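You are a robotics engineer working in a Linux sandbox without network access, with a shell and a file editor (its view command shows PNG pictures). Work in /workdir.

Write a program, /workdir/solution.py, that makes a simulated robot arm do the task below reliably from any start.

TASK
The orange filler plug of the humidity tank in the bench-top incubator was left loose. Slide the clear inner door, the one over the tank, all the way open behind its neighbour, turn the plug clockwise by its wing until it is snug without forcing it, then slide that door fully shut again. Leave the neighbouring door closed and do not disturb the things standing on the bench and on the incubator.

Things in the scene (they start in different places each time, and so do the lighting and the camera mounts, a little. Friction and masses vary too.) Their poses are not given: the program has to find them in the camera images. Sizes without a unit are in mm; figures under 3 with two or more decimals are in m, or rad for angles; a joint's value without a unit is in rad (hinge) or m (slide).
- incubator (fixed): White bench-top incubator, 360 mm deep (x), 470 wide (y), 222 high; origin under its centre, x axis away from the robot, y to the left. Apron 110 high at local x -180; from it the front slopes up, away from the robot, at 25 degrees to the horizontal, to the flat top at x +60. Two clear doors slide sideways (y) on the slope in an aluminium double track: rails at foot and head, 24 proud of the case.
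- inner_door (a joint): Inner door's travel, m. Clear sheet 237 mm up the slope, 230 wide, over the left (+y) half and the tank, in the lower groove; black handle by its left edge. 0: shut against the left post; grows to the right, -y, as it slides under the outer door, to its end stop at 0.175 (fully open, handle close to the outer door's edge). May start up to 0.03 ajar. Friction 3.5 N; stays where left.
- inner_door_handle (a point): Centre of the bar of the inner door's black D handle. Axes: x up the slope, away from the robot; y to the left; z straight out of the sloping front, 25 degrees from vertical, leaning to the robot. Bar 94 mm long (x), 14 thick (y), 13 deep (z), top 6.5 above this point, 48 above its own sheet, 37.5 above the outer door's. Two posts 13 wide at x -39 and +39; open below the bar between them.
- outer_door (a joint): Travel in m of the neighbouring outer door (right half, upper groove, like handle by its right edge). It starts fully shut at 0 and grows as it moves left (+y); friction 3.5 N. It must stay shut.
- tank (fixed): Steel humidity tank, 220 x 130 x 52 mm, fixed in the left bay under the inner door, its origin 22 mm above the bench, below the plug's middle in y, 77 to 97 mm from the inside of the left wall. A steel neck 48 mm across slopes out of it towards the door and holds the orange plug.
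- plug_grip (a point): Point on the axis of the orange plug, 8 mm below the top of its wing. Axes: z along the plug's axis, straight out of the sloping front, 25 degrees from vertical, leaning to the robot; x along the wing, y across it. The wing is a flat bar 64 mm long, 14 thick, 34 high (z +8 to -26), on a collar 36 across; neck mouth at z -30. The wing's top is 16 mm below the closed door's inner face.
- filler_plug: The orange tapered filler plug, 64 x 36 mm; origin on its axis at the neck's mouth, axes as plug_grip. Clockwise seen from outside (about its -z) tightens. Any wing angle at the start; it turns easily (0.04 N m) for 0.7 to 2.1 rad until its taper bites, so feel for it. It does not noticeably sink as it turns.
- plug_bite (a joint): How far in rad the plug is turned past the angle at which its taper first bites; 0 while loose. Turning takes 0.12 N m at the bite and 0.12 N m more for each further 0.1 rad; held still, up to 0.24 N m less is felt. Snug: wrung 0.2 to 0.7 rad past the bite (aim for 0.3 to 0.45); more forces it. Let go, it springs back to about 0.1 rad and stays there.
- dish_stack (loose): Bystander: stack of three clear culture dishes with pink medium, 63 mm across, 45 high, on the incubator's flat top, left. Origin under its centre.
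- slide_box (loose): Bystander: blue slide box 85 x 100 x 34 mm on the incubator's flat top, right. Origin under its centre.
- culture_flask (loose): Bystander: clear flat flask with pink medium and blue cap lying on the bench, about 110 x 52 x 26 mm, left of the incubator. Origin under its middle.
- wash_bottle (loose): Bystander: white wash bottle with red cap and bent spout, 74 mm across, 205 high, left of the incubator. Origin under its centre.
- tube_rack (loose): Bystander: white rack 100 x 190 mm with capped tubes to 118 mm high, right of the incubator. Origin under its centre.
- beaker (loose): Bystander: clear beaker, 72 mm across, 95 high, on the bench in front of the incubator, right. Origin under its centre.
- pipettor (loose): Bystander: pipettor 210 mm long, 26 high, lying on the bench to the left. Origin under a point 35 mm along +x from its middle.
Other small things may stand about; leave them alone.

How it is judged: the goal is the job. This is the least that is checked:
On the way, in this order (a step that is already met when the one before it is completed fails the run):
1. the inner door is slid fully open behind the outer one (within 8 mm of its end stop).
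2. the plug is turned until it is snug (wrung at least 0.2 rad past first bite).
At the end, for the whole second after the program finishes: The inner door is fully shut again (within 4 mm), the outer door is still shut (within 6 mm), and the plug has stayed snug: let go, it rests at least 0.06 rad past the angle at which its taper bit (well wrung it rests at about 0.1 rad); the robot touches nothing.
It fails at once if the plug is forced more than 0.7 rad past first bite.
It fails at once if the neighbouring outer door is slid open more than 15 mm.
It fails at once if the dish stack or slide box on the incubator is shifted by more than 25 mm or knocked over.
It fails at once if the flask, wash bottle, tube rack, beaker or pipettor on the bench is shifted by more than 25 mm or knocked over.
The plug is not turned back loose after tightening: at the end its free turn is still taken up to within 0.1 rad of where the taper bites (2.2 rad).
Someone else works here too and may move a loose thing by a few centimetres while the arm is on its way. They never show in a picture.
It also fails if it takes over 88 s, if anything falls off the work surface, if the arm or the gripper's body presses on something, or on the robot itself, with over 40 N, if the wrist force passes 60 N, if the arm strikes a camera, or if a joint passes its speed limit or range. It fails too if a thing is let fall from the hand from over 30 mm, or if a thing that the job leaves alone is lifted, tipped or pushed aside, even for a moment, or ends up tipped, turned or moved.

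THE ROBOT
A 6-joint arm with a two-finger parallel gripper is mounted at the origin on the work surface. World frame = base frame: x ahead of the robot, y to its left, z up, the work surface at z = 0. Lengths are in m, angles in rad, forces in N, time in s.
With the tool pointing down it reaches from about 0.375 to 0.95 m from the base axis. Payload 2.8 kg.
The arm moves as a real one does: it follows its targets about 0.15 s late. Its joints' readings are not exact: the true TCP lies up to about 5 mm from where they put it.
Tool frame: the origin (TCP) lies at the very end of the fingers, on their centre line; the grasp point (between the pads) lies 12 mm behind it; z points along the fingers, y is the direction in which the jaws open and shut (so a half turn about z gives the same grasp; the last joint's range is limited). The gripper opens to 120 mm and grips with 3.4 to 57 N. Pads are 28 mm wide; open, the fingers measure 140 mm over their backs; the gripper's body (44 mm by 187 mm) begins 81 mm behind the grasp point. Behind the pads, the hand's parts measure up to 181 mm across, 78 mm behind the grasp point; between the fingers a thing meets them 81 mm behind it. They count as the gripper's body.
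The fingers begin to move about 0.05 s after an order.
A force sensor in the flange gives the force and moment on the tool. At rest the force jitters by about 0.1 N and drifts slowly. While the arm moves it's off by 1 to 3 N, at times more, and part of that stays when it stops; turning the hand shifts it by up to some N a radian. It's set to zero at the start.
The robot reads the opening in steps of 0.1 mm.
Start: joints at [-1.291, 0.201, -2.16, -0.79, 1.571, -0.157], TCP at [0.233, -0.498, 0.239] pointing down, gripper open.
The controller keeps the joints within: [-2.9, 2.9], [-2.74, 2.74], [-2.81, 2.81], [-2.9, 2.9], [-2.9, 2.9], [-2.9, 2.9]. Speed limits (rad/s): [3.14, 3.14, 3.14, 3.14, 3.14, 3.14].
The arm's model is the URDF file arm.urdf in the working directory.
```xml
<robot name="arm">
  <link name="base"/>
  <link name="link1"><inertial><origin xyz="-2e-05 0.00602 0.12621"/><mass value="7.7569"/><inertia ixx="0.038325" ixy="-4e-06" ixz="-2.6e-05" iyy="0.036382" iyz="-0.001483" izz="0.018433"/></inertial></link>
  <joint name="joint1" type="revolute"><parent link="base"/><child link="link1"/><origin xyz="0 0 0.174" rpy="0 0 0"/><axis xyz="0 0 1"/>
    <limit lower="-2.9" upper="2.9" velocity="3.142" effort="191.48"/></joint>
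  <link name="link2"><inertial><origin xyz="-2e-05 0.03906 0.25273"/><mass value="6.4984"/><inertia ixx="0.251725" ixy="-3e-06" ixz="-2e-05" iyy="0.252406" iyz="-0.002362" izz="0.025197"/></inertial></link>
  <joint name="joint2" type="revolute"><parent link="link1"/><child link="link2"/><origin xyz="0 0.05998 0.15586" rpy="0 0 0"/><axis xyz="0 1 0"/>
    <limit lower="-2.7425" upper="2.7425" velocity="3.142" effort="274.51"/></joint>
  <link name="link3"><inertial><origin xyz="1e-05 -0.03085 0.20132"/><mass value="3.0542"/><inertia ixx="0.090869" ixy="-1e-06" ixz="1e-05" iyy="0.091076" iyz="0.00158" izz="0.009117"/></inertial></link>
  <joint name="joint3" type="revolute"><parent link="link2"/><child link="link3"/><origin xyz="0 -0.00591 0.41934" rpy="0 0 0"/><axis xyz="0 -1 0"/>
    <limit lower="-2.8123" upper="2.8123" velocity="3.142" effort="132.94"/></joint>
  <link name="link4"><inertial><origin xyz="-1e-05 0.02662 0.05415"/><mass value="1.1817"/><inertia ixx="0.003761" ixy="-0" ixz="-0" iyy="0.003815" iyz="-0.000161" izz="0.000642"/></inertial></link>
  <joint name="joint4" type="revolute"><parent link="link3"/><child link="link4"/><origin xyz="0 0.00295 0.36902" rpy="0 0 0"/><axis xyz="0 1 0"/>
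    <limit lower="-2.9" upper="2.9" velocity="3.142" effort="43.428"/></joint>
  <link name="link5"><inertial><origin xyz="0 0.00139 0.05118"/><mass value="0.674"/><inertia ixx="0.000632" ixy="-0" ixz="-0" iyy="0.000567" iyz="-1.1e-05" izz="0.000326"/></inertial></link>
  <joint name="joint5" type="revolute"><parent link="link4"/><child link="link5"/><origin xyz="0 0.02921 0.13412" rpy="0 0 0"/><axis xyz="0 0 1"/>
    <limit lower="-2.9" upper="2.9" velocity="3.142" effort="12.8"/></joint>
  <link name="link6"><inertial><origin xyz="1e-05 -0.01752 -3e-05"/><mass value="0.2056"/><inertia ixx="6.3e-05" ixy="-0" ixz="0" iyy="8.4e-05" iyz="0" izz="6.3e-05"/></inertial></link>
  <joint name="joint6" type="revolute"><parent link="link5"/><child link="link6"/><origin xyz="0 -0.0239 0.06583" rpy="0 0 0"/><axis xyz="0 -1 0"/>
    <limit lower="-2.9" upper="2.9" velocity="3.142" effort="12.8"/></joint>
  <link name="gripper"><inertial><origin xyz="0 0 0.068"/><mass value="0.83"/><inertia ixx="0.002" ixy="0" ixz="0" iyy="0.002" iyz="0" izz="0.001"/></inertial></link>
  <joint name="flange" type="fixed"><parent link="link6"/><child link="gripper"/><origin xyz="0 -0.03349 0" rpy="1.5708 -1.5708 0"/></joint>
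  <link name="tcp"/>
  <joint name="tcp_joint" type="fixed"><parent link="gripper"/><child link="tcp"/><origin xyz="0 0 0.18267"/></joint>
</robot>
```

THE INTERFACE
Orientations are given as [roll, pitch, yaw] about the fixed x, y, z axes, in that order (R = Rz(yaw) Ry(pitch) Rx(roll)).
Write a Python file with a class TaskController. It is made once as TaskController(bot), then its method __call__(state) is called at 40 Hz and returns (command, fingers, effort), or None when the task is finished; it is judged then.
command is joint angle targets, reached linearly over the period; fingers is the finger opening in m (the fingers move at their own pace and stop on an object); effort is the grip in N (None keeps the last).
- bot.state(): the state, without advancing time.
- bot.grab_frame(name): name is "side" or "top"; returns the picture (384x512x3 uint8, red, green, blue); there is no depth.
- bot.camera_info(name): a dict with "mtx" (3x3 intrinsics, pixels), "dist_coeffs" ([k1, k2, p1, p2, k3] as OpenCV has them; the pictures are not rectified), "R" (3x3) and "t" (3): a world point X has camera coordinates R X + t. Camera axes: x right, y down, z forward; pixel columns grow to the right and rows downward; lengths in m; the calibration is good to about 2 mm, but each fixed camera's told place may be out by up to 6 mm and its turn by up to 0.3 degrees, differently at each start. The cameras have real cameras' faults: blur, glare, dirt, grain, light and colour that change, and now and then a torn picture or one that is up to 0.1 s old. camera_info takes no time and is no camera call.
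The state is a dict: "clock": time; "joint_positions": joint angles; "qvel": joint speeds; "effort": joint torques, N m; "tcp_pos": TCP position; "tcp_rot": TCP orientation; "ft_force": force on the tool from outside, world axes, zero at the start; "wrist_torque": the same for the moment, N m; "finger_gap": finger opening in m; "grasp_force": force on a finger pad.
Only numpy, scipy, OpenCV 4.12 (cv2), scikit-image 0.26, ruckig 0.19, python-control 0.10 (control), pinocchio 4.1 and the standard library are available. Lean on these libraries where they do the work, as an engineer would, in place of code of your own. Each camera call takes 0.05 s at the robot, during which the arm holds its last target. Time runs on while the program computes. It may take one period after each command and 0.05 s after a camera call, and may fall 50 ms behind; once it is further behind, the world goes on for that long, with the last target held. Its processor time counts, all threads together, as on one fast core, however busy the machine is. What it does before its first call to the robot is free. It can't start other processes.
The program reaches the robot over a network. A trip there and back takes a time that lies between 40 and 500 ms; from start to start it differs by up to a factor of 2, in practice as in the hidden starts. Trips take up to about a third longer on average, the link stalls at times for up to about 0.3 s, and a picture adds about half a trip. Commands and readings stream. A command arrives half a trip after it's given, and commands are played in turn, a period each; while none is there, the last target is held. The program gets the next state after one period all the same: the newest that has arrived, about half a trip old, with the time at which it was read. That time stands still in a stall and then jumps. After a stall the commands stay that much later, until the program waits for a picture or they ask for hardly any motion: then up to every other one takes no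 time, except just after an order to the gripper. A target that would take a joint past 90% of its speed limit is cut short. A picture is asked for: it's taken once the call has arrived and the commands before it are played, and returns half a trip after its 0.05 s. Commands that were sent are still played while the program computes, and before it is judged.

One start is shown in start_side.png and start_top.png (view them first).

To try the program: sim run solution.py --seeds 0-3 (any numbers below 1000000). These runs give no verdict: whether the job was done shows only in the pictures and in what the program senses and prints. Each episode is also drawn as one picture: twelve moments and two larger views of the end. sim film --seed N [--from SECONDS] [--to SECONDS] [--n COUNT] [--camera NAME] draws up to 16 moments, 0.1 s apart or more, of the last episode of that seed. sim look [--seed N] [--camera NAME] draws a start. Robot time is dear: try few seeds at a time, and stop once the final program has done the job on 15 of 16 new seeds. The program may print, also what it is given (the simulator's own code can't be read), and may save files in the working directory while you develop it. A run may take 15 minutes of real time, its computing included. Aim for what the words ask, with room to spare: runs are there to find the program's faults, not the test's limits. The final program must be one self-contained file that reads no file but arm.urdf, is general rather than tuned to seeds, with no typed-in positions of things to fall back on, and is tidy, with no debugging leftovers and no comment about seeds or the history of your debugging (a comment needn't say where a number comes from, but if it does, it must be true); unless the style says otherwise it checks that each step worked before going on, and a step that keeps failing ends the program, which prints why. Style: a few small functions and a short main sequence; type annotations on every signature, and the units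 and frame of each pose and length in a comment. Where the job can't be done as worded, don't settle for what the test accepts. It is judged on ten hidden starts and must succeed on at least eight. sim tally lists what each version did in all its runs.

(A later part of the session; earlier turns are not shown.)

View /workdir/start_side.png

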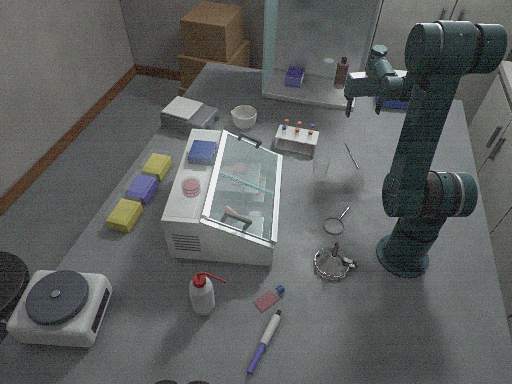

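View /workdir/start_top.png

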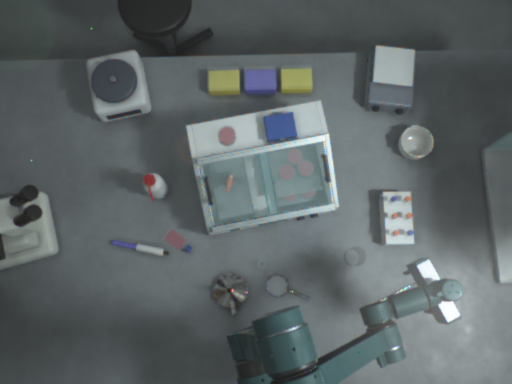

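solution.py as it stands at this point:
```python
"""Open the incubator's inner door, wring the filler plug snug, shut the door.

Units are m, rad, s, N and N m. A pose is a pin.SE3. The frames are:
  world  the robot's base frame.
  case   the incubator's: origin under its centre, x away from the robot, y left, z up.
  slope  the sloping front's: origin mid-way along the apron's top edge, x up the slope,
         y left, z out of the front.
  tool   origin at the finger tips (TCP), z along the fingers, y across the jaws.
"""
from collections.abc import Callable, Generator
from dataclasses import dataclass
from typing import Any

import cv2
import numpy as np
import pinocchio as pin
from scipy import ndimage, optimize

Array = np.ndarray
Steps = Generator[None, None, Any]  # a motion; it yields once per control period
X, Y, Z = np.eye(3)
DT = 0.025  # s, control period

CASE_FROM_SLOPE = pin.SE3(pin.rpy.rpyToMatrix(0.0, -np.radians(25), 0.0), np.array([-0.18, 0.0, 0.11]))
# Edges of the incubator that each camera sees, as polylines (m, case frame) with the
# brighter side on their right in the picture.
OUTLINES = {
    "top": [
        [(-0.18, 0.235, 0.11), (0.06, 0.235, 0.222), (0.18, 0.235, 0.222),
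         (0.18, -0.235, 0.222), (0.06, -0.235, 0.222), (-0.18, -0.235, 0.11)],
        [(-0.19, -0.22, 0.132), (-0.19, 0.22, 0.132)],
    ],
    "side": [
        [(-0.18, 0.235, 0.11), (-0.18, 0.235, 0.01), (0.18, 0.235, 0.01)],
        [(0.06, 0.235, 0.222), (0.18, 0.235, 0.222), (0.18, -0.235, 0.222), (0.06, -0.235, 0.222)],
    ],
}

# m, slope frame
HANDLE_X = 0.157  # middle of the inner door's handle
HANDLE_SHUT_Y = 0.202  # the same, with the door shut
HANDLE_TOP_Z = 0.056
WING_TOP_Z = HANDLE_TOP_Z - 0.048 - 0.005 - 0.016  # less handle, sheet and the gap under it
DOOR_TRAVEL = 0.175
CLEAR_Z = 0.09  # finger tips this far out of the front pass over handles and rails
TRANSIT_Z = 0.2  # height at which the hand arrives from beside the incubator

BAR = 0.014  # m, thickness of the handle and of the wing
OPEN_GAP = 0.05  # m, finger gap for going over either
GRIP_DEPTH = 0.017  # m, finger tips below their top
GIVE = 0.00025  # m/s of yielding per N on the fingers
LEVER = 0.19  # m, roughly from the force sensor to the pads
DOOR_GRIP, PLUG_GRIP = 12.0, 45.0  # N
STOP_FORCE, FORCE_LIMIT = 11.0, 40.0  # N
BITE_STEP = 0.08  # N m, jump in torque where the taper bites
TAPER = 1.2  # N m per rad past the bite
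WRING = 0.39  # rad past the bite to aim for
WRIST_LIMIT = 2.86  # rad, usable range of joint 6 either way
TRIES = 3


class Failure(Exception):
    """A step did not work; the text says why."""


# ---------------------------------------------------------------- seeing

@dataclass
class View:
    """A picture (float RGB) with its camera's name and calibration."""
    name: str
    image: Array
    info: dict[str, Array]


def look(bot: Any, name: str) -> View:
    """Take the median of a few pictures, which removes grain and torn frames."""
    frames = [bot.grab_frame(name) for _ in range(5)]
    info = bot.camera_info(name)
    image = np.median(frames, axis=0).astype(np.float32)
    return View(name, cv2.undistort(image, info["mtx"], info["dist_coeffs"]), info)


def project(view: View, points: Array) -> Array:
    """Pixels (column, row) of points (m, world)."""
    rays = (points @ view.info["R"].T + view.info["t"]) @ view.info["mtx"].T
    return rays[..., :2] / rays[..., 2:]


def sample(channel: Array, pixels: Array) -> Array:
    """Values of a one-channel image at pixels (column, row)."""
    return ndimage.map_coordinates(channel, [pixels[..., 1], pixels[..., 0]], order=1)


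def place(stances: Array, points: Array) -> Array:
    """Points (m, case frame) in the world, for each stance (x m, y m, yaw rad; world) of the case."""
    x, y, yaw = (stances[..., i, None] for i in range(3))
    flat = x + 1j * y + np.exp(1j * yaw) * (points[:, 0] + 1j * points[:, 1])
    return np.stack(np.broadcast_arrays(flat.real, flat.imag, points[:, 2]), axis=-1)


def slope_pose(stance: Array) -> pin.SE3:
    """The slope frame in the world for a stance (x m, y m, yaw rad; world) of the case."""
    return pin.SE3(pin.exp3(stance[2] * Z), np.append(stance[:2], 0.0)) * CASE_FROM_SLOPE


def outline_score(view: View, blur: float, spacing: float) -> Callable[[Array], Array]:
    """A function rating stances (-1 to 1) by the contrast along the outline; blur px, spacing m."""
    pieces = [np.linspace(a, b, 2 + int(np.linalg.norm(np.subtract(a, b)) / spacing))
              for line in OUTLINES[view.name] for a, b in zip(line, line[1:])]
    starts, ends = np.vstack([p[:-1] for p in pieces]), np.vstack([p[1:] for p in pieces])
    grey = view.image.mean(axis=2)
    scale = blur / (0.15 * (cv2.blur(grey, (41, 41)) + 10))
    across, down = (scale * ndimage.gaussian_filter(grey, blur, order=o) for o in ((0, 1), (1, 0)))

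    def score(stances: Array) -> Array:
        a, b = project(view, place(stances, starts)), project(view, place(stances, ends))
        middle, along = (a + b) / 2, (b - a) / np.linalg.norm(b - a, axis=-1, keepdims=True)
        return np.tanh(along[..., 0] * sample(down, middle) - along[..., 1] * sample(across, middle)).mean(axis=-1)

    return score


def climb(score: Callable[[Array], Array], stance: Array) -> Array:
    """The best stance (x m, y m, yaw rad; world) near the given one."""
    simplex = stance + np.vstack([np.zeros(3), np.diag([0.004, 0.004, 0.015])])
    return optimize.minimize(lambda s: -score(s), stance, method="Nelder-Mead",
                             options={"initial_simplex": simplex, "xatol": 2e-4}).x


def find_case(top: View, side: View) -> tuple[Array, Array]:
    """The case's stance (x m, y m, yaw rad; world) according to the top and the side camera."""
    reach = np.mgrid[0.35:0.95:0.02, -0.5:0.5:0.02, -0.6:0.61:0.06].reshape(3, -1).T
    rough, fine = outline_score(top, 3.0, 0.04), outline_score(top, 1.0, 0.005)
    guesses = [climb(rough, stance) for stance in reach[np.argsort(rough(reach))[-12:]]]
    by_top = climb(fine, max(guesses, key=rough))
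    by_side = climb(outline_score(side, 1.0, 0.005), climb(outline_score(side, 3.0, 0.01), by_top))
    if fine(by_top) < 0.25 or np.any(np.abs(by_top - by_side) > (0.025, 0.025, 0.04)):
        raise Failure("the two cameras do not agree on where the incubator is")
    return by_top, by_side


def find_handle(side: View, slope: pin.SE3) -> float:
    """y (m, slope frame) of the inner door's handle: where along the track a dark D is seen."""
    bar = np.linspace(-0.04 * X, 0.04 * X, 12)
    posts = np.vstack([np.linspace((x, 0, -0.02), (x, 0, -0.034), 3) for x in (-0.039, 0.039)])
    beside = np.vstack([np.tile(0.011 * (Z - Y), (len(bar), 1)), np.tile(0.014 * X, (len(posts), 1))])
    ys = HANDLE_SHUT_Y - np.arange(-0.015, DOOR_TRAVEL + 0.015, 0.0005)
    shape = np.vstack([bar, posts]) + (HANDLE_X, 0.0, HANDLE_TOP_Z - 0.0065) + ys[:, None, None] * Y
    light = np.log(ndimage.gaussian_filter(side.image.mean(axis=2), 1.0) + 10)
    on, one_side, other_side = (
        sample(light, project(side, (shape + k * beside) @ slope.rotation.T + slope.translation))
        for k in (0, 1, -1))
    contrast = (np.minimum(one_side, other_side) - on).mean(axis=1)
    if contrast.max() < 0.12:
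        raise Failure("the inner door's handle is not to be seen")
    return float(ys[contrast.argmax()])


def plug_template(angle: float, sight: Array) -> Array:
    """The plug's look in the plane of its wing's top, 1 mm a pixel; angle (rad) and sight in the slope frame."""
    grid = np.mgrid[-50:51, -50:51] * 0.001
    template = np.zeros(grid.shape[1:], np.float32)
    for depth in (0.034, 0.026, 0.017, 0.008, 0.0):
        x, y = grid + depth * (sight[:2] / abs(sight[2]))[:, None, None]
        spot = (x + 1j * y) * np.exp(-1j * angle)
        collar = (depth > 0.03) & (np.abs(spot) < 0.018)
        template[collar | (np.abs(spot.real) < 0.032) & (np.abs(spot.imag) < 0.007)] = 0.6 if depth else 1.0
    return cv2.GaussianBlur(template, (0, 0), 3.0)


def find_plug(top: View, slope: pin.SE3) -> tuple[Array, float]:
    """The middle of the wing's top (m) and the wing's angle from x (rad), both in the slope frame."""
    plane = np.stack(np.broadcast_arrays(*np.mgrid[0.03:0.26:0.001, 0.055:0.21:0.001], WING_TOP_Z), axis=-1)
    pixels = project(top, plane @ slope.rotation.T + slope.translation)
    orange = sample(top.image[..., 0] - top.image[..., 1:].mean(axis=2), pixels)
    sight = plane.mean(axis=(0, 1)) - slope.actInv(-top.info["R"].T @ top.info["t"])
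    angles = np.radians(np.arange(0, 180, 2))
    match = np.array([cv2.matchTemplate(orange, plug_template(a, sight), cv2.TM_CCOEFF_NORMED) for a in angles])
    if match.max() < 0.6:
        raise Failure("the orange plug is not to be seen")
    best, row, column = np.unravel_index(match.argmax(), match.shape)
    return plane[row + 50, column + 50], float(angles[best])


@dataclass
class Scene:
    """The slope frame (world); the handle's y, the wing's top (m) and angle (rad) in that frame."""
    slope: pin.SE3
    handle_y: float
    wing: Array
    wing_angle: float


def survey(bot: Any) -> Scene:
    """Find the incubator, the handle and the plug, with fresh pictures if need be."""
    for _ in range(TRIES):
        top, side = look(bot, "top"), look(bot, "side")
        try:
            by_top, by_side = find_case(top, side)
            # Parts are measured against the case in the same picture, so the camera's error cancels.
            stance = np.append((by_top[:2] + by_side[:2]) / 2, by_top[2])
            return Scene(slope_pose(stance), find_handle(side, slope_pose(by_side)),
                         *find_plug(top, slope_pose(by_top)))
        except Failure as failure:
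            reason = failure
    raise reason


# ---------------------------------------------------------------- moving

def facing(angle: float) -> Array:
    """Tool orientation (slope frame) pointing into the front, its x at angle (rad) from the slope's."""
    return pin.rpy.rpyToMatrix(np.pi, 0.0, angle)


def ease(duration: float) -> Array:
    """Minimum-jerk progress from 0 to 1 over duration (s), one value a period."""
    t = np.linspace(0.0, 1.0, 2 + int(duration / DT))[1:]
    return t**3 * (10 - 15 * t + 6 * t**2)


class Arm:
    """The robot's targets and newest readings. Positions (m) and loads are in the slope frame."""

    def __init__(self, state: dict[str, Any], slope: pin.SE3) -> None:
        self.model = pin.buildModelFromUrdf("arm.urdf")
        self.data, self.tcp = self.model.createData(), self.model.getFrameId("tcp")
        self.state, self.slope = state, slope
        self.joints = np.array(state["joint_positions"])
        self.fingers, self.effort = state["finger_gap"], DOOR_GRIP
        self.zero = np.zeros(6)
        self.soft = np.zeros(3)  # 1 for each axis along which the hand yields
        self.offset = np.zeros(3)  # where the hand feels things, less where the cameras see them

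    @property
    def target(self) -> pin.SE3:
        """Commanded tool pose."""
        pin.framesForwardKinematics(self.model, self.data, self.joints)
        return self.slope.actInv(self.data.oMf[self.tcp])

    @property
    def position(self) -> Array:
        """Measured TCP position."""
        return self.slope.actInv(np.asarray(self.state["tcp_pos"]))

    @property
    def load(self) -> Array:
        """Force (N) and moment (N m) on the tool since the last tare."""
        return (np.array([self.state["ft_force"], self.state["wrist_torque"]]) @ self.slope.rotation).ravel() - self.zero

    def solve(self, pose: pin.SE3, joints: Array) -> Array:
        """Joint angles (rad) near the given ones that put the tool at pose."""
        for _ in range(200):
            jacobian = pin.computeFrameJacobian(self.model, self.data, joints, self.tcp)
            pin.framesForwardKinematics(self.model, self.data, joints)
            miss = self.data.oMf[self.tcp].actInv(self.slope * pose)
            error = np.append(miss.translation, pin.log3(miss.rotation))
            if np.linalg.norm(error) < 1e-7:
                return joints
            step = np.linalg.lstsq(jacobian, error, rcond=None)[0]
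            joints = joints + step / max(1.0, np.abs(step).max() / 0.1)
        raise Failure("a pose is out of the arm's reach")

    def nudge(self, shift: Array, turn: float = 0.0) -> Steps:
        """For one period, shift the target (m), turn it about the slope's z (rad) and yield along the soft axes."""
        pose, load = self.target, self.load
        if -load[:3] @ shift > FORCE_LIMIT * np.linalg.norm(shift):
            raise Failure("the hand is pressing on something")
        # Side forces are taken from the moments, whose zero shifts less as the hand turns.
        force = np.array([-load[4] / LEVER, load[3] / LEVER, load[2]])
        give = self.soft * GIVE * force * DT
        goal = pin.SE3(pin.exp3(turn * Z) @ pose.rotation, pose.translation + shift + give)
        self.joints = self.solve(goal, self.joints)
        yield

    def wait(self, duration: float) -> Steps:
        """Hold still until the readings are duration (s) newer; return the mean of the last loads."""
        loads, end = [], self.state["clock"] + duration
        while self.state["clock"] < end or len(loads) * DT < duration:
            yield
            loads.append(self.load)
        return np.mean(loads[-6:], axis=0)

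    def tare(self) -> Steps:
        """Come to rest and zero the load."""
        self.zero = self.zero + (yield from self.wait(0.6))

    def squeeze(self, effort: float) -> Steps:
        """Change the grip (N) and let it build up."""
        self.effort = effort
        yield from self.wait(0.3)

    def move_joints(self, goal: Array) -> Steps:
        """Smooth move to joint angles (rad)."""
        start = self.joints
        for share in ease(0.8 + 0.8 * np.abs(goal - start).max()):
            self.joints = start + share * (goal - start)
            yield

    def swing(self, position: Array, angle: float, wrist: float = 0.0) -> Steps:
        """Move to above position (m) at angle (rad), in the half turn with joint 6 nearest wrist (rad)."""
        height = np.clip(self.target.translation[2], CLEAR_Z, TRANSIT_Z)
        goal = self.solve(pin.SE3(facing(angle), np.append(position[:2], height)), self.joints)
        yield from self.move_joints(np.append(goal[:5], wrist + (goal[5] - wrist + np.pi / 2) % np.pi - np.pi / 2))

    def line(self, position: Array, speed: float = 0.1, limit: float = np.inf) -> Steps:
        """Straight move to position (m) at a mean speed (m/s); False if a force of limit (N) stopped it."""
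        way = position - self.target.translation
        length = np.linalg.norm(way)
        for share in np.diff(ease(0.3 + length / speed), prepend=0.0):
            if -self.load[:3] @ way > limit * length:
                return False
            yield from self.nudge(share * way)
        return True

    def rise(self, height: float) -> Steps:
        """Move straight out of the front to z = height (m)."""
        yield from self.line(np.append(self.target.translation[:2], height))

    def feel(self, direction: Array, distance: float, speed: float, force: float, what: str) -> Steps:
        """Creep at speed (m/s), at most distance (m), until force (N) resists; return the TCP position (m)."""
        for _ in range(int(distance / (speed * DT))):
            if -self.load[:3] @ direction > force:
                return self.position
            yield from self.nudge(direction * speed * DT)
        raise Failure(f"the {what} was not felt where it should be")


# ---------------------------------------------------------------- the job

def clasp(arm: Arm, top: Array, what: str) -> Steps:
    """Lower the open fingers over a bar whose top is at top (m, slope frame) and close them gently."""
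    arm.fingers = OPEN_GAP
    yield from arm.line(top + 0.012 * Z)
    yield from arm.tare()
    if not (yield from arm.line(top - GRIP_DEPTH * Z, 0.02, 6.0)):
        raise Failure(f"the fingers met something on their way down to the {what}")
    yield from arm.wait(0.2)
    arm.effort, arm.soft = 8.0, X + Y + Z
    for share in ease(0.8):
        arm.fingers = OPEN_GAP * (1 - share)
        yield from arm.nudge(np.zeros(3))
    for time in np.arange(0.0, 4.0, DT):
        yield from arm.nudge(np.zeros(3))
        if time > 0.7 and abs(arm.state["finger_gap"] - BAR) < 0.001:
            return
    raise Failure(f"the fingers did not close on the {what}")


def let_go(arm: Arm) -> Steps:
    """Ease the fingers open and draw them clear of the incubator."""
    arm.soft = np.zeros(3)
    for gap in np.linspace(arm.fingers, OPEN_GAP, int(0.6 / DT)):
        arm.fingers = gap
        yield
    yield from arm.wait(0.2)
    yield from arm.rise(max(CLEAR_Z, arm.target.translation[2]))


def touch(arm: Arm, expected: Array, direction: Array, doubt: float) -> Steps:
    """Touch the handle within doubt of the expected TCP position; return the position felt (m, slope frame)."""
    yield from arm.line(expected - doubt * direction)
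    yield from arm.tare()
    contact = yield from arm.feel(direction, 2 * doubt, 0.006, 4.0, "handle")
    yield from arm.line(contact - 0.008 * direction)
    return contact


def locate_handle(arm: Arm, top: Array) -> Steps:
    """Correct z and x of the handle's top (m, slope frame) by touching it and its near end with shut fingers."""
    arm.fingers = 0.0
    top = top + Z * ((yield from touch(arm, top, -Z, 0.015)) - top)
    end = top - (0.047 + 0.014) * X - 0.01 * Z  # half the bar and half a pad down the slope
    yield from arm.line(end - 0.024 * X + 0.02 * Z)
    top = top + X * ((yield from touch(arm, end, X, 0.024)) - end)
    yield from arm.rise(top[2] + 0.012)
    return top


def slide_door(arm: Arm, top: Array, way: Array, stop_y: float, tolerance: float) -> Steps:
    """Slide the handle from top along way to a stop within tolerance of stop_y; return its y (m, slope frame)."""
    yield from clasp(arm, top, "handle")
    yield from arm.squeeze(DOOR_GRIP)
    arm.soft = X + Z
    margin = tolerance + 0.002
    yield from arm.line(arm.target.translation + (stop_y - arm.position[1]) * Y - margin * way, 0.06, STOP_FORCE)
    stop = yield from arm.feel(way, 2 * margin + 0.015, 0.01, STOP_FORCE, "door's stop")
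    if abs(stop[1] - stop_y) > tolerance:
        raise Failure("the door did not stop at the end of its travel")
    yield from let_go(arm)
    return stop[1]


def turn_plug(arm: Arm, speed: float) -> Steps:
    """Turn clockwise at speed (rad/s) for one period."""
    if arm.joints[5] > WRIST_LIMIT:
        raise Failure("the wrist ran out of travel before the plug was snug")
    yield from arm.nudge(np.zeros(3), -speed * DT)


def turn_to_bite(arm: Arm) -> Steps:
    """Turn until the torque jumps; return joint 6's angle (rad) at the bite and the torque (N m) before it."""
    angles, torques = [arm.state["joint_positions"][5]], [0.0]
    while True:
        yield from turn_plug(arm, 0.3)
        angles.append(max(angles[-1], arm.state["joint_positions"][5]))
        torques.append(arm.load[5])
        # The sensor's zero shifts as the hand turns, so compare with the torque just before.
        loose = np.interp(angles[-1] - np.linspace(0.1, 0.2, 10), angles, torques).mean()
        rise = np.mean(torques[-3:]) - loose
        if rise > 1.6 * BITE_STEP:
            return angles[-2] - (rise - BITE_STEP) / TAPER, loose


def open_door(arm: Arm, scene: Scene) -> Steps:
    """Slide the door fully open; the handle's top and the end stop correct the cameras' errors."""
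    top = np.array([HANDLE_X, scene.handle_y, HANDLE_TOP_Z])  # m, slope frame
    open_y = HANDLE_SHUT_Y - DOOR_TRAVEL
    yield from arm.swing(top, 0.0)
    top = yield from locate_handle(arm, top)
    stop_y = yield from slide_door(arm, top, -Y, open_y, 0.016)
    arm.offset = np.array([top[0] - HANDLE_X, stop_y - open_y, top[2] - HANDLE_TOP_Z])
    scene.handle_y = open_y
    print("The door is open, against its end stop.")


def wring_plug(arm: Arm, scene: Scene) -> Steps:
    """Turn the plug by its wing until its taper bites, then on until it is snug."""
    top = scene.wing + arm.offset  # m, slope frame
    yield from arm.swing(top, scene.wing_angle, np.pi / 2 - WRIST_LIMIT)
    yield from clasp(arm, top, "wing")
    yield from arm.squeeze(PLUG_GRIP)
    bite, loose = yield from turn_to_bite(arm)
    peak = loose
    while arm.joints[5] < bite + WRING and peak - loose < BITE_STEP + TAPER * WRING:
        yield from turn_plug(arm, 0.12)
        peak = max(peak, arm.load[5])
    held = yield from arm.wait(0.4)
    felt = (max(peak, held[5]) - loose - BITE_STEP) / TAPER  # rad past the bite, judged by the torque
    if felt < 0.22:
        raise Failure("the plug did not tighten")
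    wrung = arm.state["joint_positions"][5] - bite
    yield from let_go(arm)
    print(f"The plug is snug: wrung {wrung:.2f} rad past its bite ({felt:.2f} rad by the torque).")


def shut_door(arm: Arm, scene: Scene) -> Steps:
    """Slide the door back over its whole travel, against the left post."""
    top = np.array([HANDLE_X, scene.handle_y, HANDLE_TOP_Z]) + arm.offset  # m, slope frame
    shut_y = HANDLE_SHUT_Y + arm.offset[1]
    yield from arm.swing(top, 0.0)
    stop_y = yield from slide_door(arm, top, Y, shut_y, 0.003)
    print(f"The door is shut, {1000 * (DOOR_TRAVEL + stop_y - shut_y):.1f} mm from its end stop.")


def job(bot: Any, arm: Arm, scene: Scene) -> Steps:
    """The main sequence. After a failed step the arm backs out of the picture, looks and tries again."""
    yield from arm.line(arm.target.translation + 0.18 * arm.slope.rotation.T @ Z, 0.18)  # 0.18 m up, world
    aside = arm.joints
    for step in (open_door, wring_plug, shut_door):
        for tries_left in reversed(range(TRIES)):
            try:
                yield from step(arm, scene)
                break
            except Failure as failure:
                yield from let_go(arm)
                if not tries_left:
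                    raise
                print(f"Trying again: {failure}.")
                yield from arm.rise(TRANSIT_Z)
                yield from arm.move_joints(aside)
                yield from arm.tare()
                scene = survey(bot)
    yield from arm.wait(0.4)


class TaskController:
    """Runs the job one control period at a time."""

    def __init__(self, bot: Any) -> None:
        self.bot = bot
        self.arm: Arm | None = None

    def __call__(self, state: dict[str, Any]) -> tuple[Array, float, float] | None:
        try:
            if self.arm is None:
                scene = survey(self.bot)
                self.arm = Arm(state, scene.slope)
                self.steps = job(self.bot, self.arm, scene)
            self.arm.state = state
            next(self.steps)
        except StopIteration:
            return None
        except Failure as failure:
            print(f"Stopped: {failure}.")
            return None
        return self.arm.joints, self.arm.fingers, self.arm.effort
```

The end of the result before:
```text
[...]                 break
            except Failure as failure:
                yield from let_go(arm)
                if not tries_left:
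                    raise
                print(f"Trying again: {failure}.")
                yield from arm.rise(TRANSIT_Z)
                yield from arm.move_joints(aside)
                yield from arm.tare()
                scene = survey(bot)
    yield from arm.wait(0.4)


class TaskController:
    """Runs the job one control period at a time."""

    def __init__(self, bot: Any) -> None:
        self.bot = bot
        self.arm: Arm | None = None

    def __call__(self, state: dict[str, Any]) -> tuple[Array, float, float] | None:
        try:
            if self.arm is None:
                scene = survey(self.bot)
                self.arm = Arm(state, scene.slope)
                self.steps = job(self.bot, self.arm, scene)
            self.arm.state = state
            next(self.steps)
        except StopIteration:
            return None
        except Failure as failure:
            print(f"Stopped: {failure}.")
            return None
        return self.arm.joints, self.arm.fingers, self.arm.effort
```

```bash
cd /workdir; sed -i 's/(0.025, 0.025, 0.04)/(0.032, 0.032, 0.05)/; s/the handle.s top and the end stop correct/touching the handle and the end stop corrects/' solution.py; grep -n "0.032, 0.032\|stop corrects" solution.py; sim run solution.py --seeds 100-107
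```

```text
138:    if fine(by_top) < 0.25 or np.any(np.abs(by_top - by_side) > (0.032, 0.032, 0.05)):
417:    """Slide the door fully open; touching the handle and the end stop corrects the cameras' errors."""
seed 100: ran (61.29 s, 0.67 s of it while the program computed)
  peaks (forces smoothed over 0.04 s; joint_speed as a share of its limit): {'wrist_N': 20.56, 'joint_speed': 0.49}
  printed:
    The door is open, against its end stop.
    The plug is snug: wrung 0.39 rad past its bite (0.35 rad by the torque).
    The door is shut, 174.6 mm from its end stop.
seed 101: ran (57.41 s, 0.77 s of it while the program computed)
  peaks (forces smoothed over 0.04 s; joint_speed as a share of its limit): {'wrist_N': 17.7, 'joint_speed': 0.4}
  printed:
    The door is open, against its end stop.
    The plug is snug: wrung 0.35 rad past its bite (0.40 rad by the torque).
    The door is shut, 174.6 mm from its end stop.
seed 102: ran (60.13 s, 0.67 s of it while the program computed)
  peaks (forces smoothed over 0.04 s; joint_speed as a share of its limit): {'wrist_N': 16.65, 'joint_speed': 0.46}
  printed:
    The door is open, against its end stop.
    The plug is snug: wrung 0.39 rad past its bite (0.36 rad by the torque).
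    The door is shut, 174.6 mm from its end stop.
seed 103: ran (61.78 s, 0.7 s of it while the program computed)
  peaks (forces smoothed over 0.04 s; joint_speed as a share of its limit): {'wrist_N': 20.77, 'joint_speed': 0.5}
  printed:
    The door is open, against its end stop.
    The plug is snug: wrung 0.39 rad past its bite (0.36 rad by the torque).
    The door is shut, 174.7 mm from its end stop.
seed 104: ran (62.73 s, 0.66 s of it while the program computed)
  peaks (forces smoothed over 0.04 s; joint_speed as a share of its limit): {'wrist_N': 18.33, 'joint_speed': 0.54}
  printed:
    The door is open, against its end stop.
    The plug is snug: wrung 0.39 rad past its bite (0.33 rad by the torque).
    The door is shut, 174.6 mm from its end stop.
seed 105: ran (60.15 s, 0.59 s of it while the program computed)
  peaks (forces smoothed over 0.04 s; joint_speed as a share of its limit): {'wrist_N': 16.61, 'joint_speed': 0.48}
  printed:
    The door is open, against its end stop.
    The plug is snug: wrung 0.36 rad past its bite (0.43 rad by the torque).
    The door is shut, 174.6 mm from its end stop.
seed 106: ran (61.43 s, 0.62 s of it while the program computed)
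  peaks (forces smoothed over 0.04 s; joint_speed as a share of its limit): {'wrist_N': 19.01, 'joint_speed': 0.41}
  printed:
    The door is open, against its end stop.
    The plug is snug: wrung 0.39 rad past its bite (0.32 rad by the torque).
    The door is shut, 174.6 mm from its end stop.
seed 107: ran (61.03 s, 0.62 s of it while the program computed)
  peaks (forces smoothed over 0.04 s; joint_speed as a share of its limit): {'wrist_N': 18.96, 'joint_speed': 0.47}
  printed:
    The door is open, against its end stop.
    The plug is snug: wrung 0.39 rad past its bite (0.40 rad by the torque).
    The door is shut, 174.6 mm from its end stop.
seed 100 drawn, picture: /workdir/pics/film_59_100.png
seed 101 drawn, picture: /workdir/pics/film_59_101.png
seed 102 drawn, picture: /workdir/pics/film_59_102.png
seed 103 drawn, picture: /workdir/pics/film_59_103.png
seed 104 drawn, picture: /workdir/pics/film_59_104.png
seed 105 drawn, picture: /workdir/pics/film_59_105.png
seed 106 drawn, picture: /workdir/pics/film_59_106.png
seed 107 drawn, picture: /workdir/pics/film_59_107.png
8 run
```

```bash
cd /workdir; sim run solution.py --seeds 108-115 | grep -v "drawn\|printed"; sim tally; python3 - <<'E'
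import cv2,glob,numpy as np
T=[];S=[]
for s in range(100,116):
    im=cv2.imread(glob.glob(f'pics/film_*_{s}.png')[0])
    T.append(cv2.resize(im[770:1030,110:480],None,fx=1.3,fy=1.3,interpolation=cv2.INTER_CUBIC))
    S.append(cv2.resize(np.hstack([im[50:225,80:220],im[500:675,980:1120]]),None,fx=1.75,fy=1.75,interpolation=cv2.INTER_CUBIC))
for n,L in(('a',T),('b',S)): cv2.imwrite(f'dev/{n}.png',np.vstack([np.hstack(L[i:i+4]) for i in range(0,16,4)]))
E
```

View /workdir/dev/a.png

View /workdir/dev/b.png

```text
seed 108: ran (59.2 s, 0.69 s of it while the program computed)
  peaks (forces smoothed over 0.04 s; joint_speed as a share of its limit): {'wrist_N': 16.28, 'joint_speed': 0.49}
    The door is open, against its end stop.
    The plug is snug: wrung 0.39 rad past its bite (0.35 rad by the torque).
    The door is shut, 174.6 mm from its end stop.
seed 109: ran (60.41 s, 0.62 s of it while the program computed)
  peaks (forces smoothed over 0.04 s; joint_speed as a share of its limit): {'wrist_N': 20.35, 'joint_speed': 0.49}
    The door is open, against its end stop.
    The plug is snug: wrung 0.39 rad past its bite (0.36 rad by the torque).
    The door is shut, 174.6 mm from its end stop.
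seed 110: ran (61.18 s, 0.64 s of it while the program computed)
  peaks (forces smoothed over 0.04 s; joint_speed as a share of its limit): {'wrist_N': 18.67, 'joint_speed': 0.42}
    The door is open, against its end stop.
    The plug is snug: wrung 0.39 rad past its bite (0.31 rad by the torque).
    The door is shut, 174.6 mm from its end stop.
seed 111: ran (58.17 s, 0.63 s of it while the program computed)
  peaks (forces smoothed over 0.04 s; joint_speed as a share of its limit): {'wrist_N': 18.46, 'joint_speed': 0.44}
    The door is open, against its end stop.
    The plug is snug: wrung 0.39 rad past its bite (0.37 rad by the torque).
    The door is shut, 174.6 mm from its end stop.
seed 112: ran (60.38 s, 0.68 s of it while the program computed)
  peaks (forces smoothed over 0.04 s; joint_speed as a share of its limit): {'wrist_N': 17.85, 'joint_speed': 0.54}
    The door is open, against its end stop.
    The plug is snug: wrung 0.39 rad past its bite (0.38 rad by the torque).
    The door is shut, 174.6 mm from its end stop.
seed 113: ran (59.05 s, 0.59 s of it while the program computed)
  peaks (forces smoothed over 0.04 s; joint_speed as a share of its limit): {'wrist_N': 20.09, 'joint_speed': 0.4}
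    The door is open, against its end stop.
    The plug is snug: wrung 0.35 rad past its bite (0.40 rad by the torque).
    The door is shut, 174.7 mm from its end stop.
seed 114: ran (59.44 s, 0.59 s of it while the program computed)
  peaks (forces smoothed over 0.04 s; joint_speed as a share of its limit): {'wrist_N': 18.07, 'joint_speed': 0.4}
    The door is open, against its end stop.
    The plug is snug: wrung 0.39 rad past its bite (0.38 rad by the torque).
    The door is shut, 174.7 mm from its end stop.
seed 115: ran (62.05 s, 0.62 s of it while the program computed)
  peaks (forces smoothed over 0.04 s; joint_speed as a share of its limit): {'wrist_N': 17.28, 'joint_speed': 0.52}
    The door is open, against its end stop.
    The plug is snug: wrung 0.39 rad past its bite (0.36 rad by the torque).
    The door is shut, 174.6 mm from its end stop.
8 run
version 1, dev/cap.py: 40 runs, on seeds 0-7,20-51; peak wrist force 0 N, highest fall 0 mm, largest shift of a thing to be left alone 0 mm
version 2, dev/logged.py: 1 runs, on seeds 0; peak wrist force 20 N, highest fall 0 mm, largest shift of a thing to be left alone 0 mm
version 3, dev/logged.py: 3 runs, on seeds 1-3; peak wrist force 26 N, highest fall 0 mm, largest shift of a thing to be left alone 0 mm
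version 4, dev/logged.py: 4 runs, on seeds 2-5; peak wrist force 24 N, highest fall 0 mm, largest shift of a thing to be left alone 0 mm
version 5, dev/logged.py: 3 runs, on seeds 6-8; peak wrist force 23 N, highest fall 0 mm, largest shift of a thing to be left alone 0 mm
version 6, solution.py as it stands: 16 runs, on seeds 100-115; peak wrist force 21 N, highest fall 0 mm, largest shift of a thing to be left alone 0 mm
```

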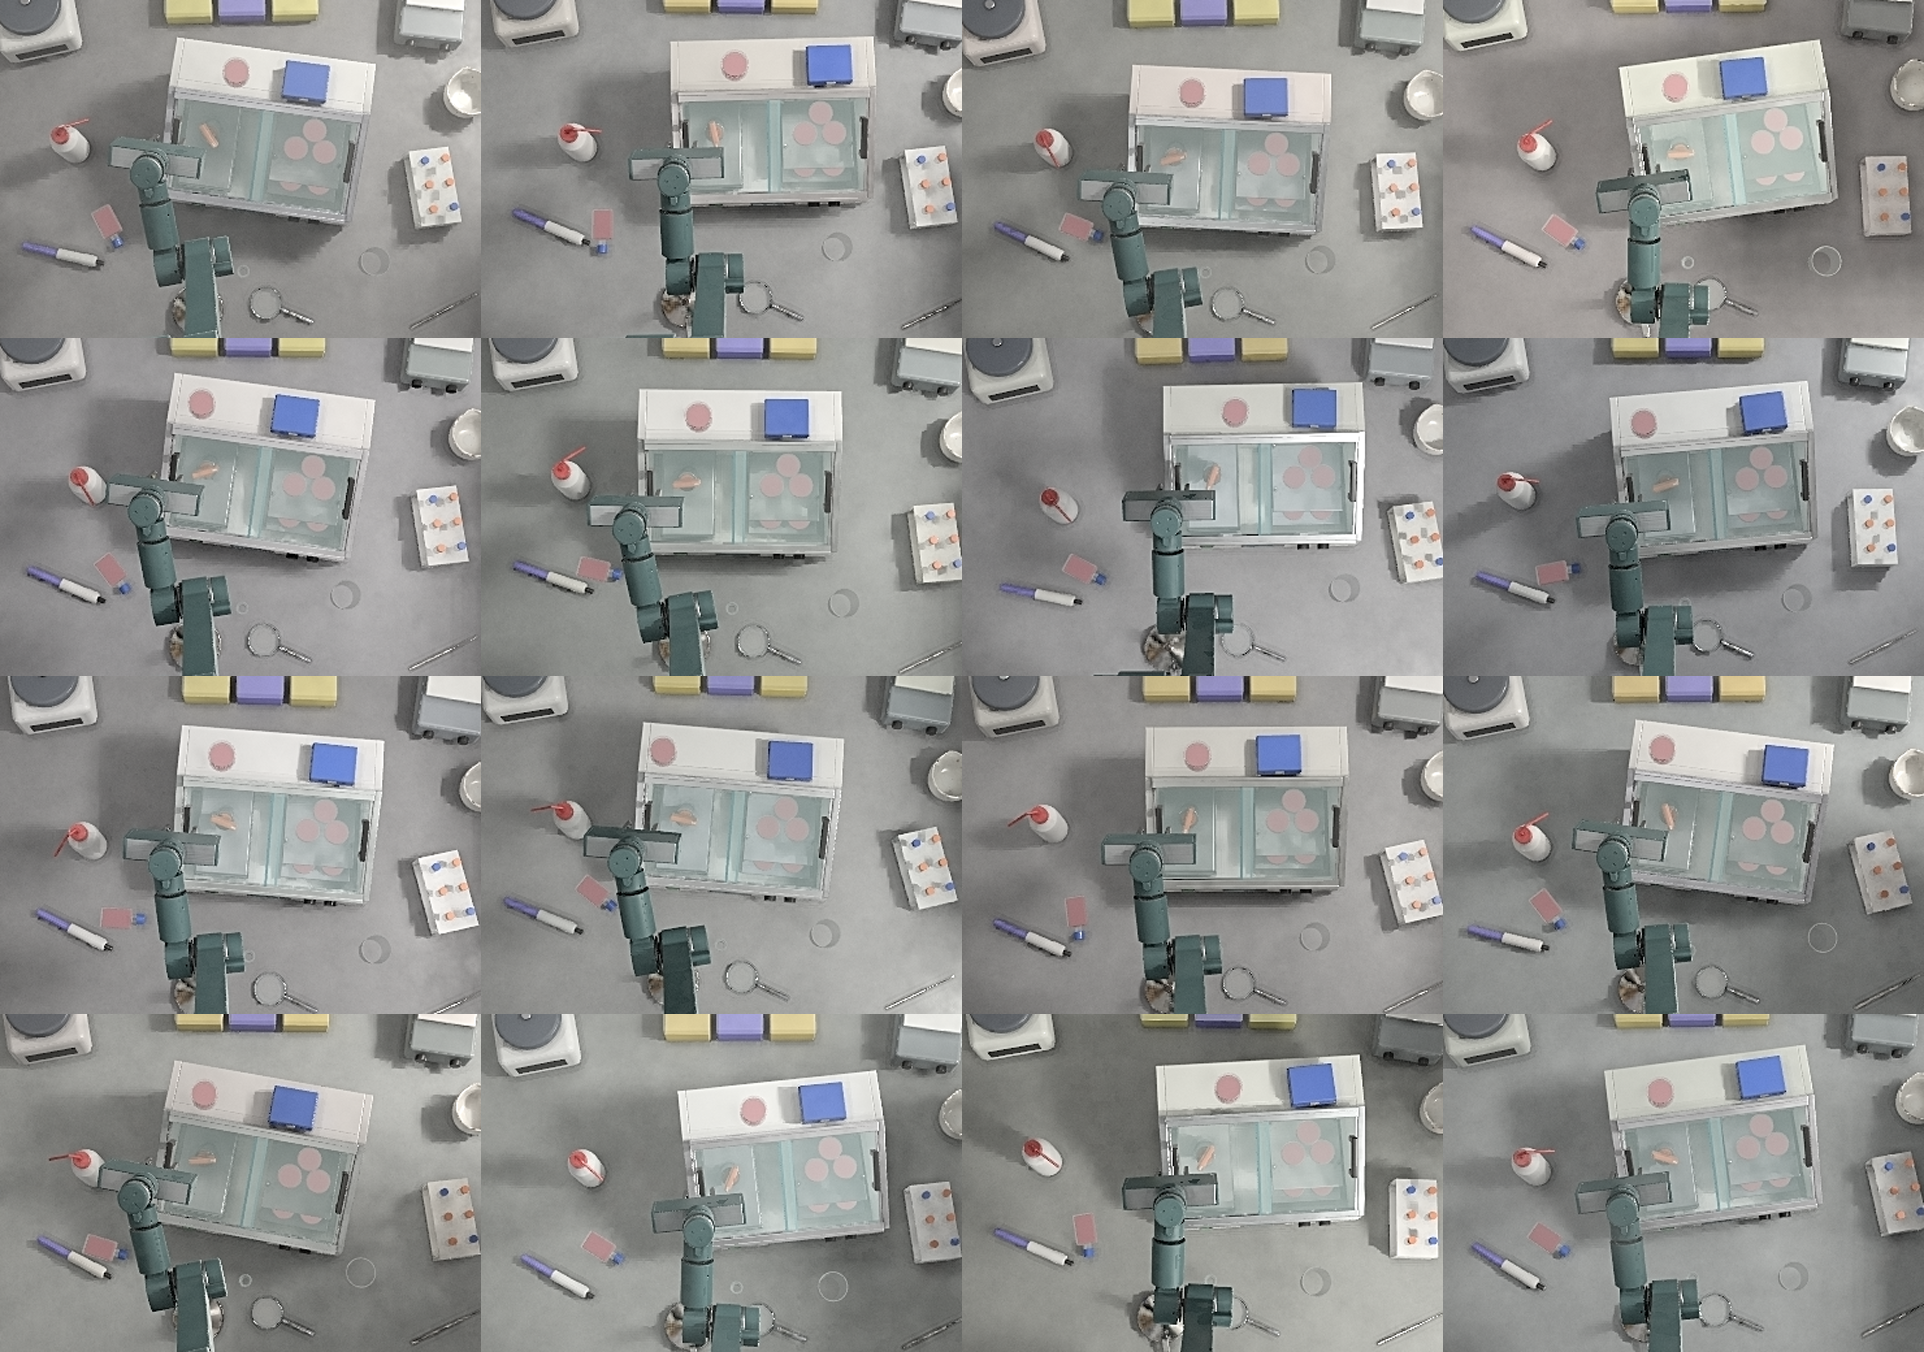

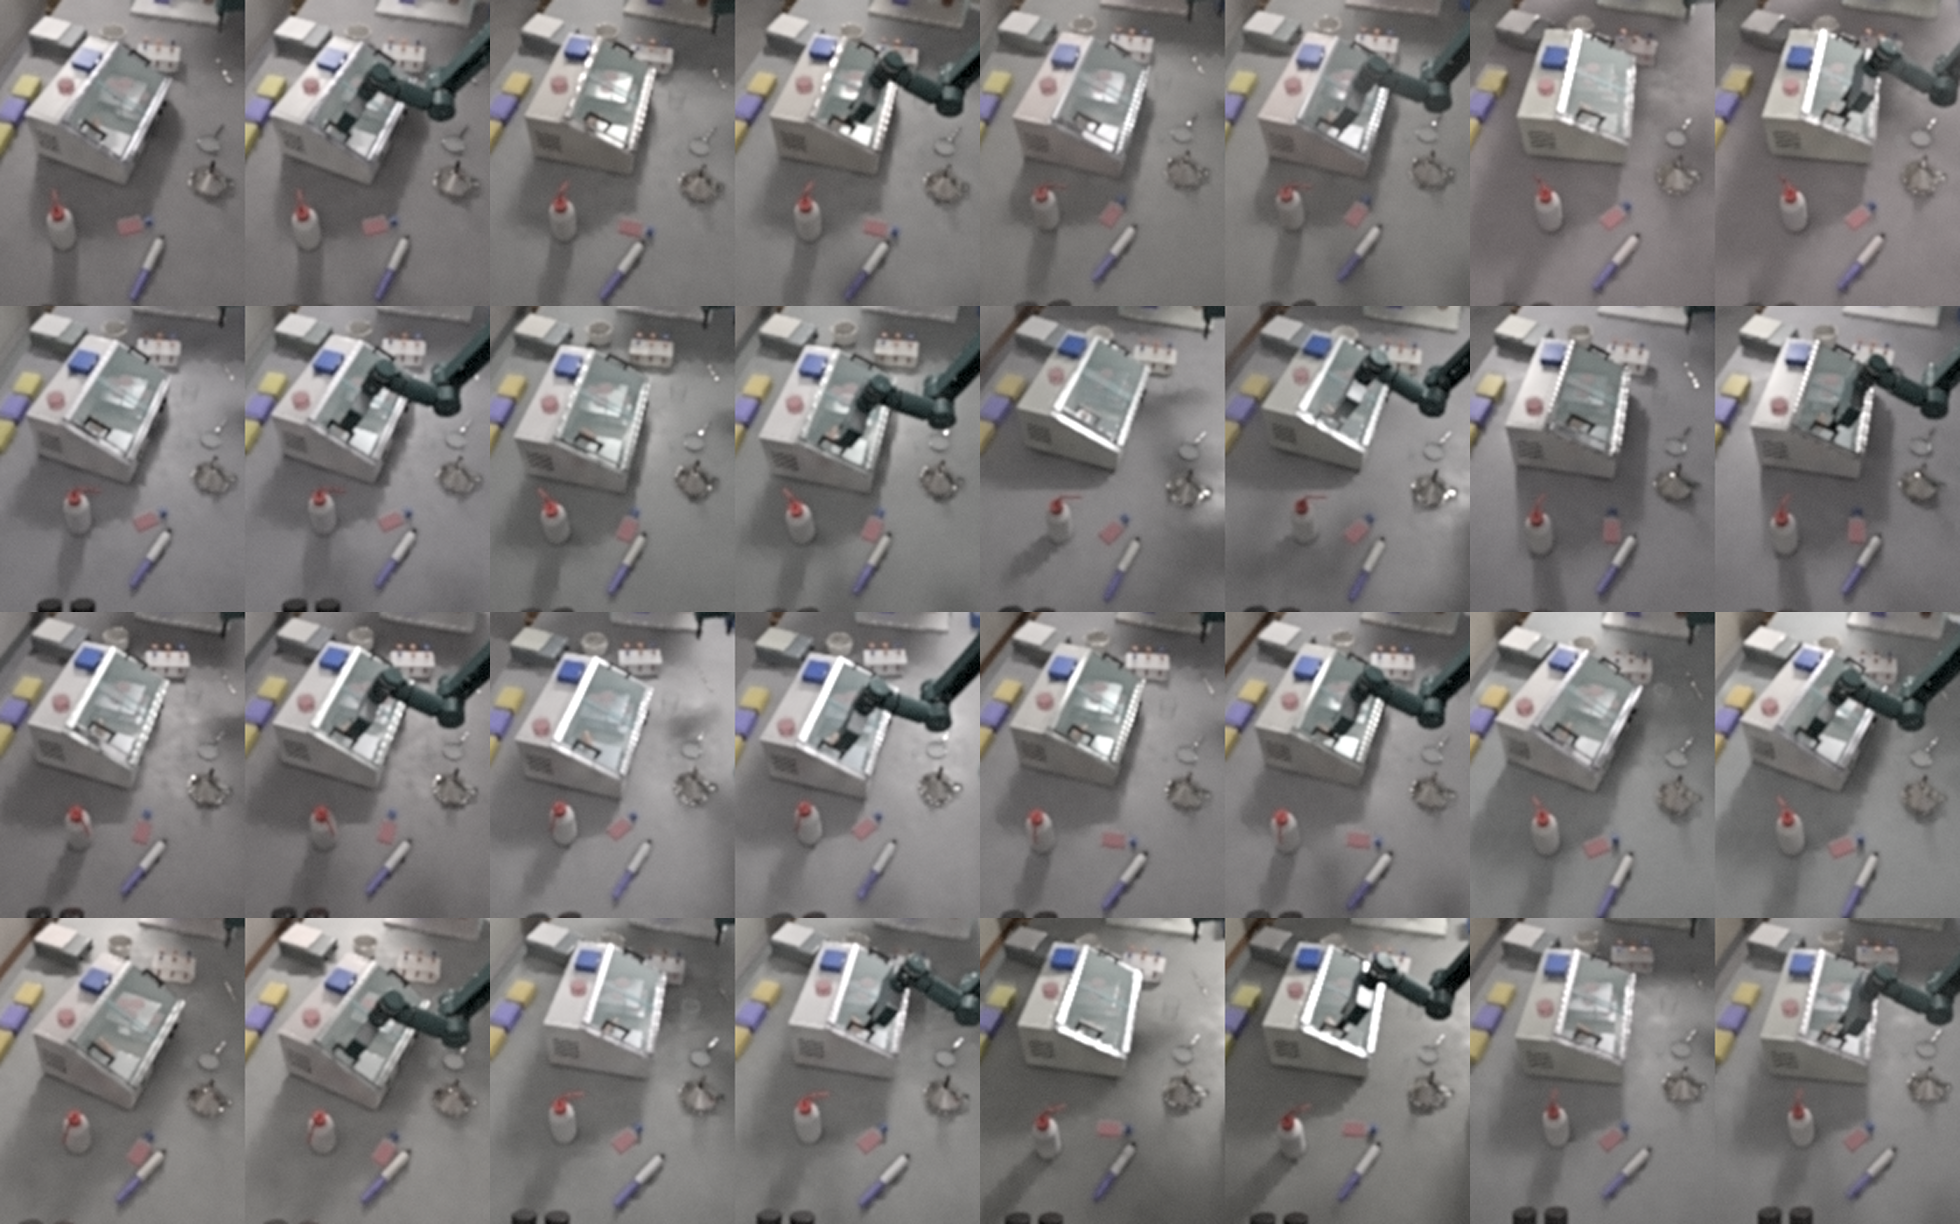

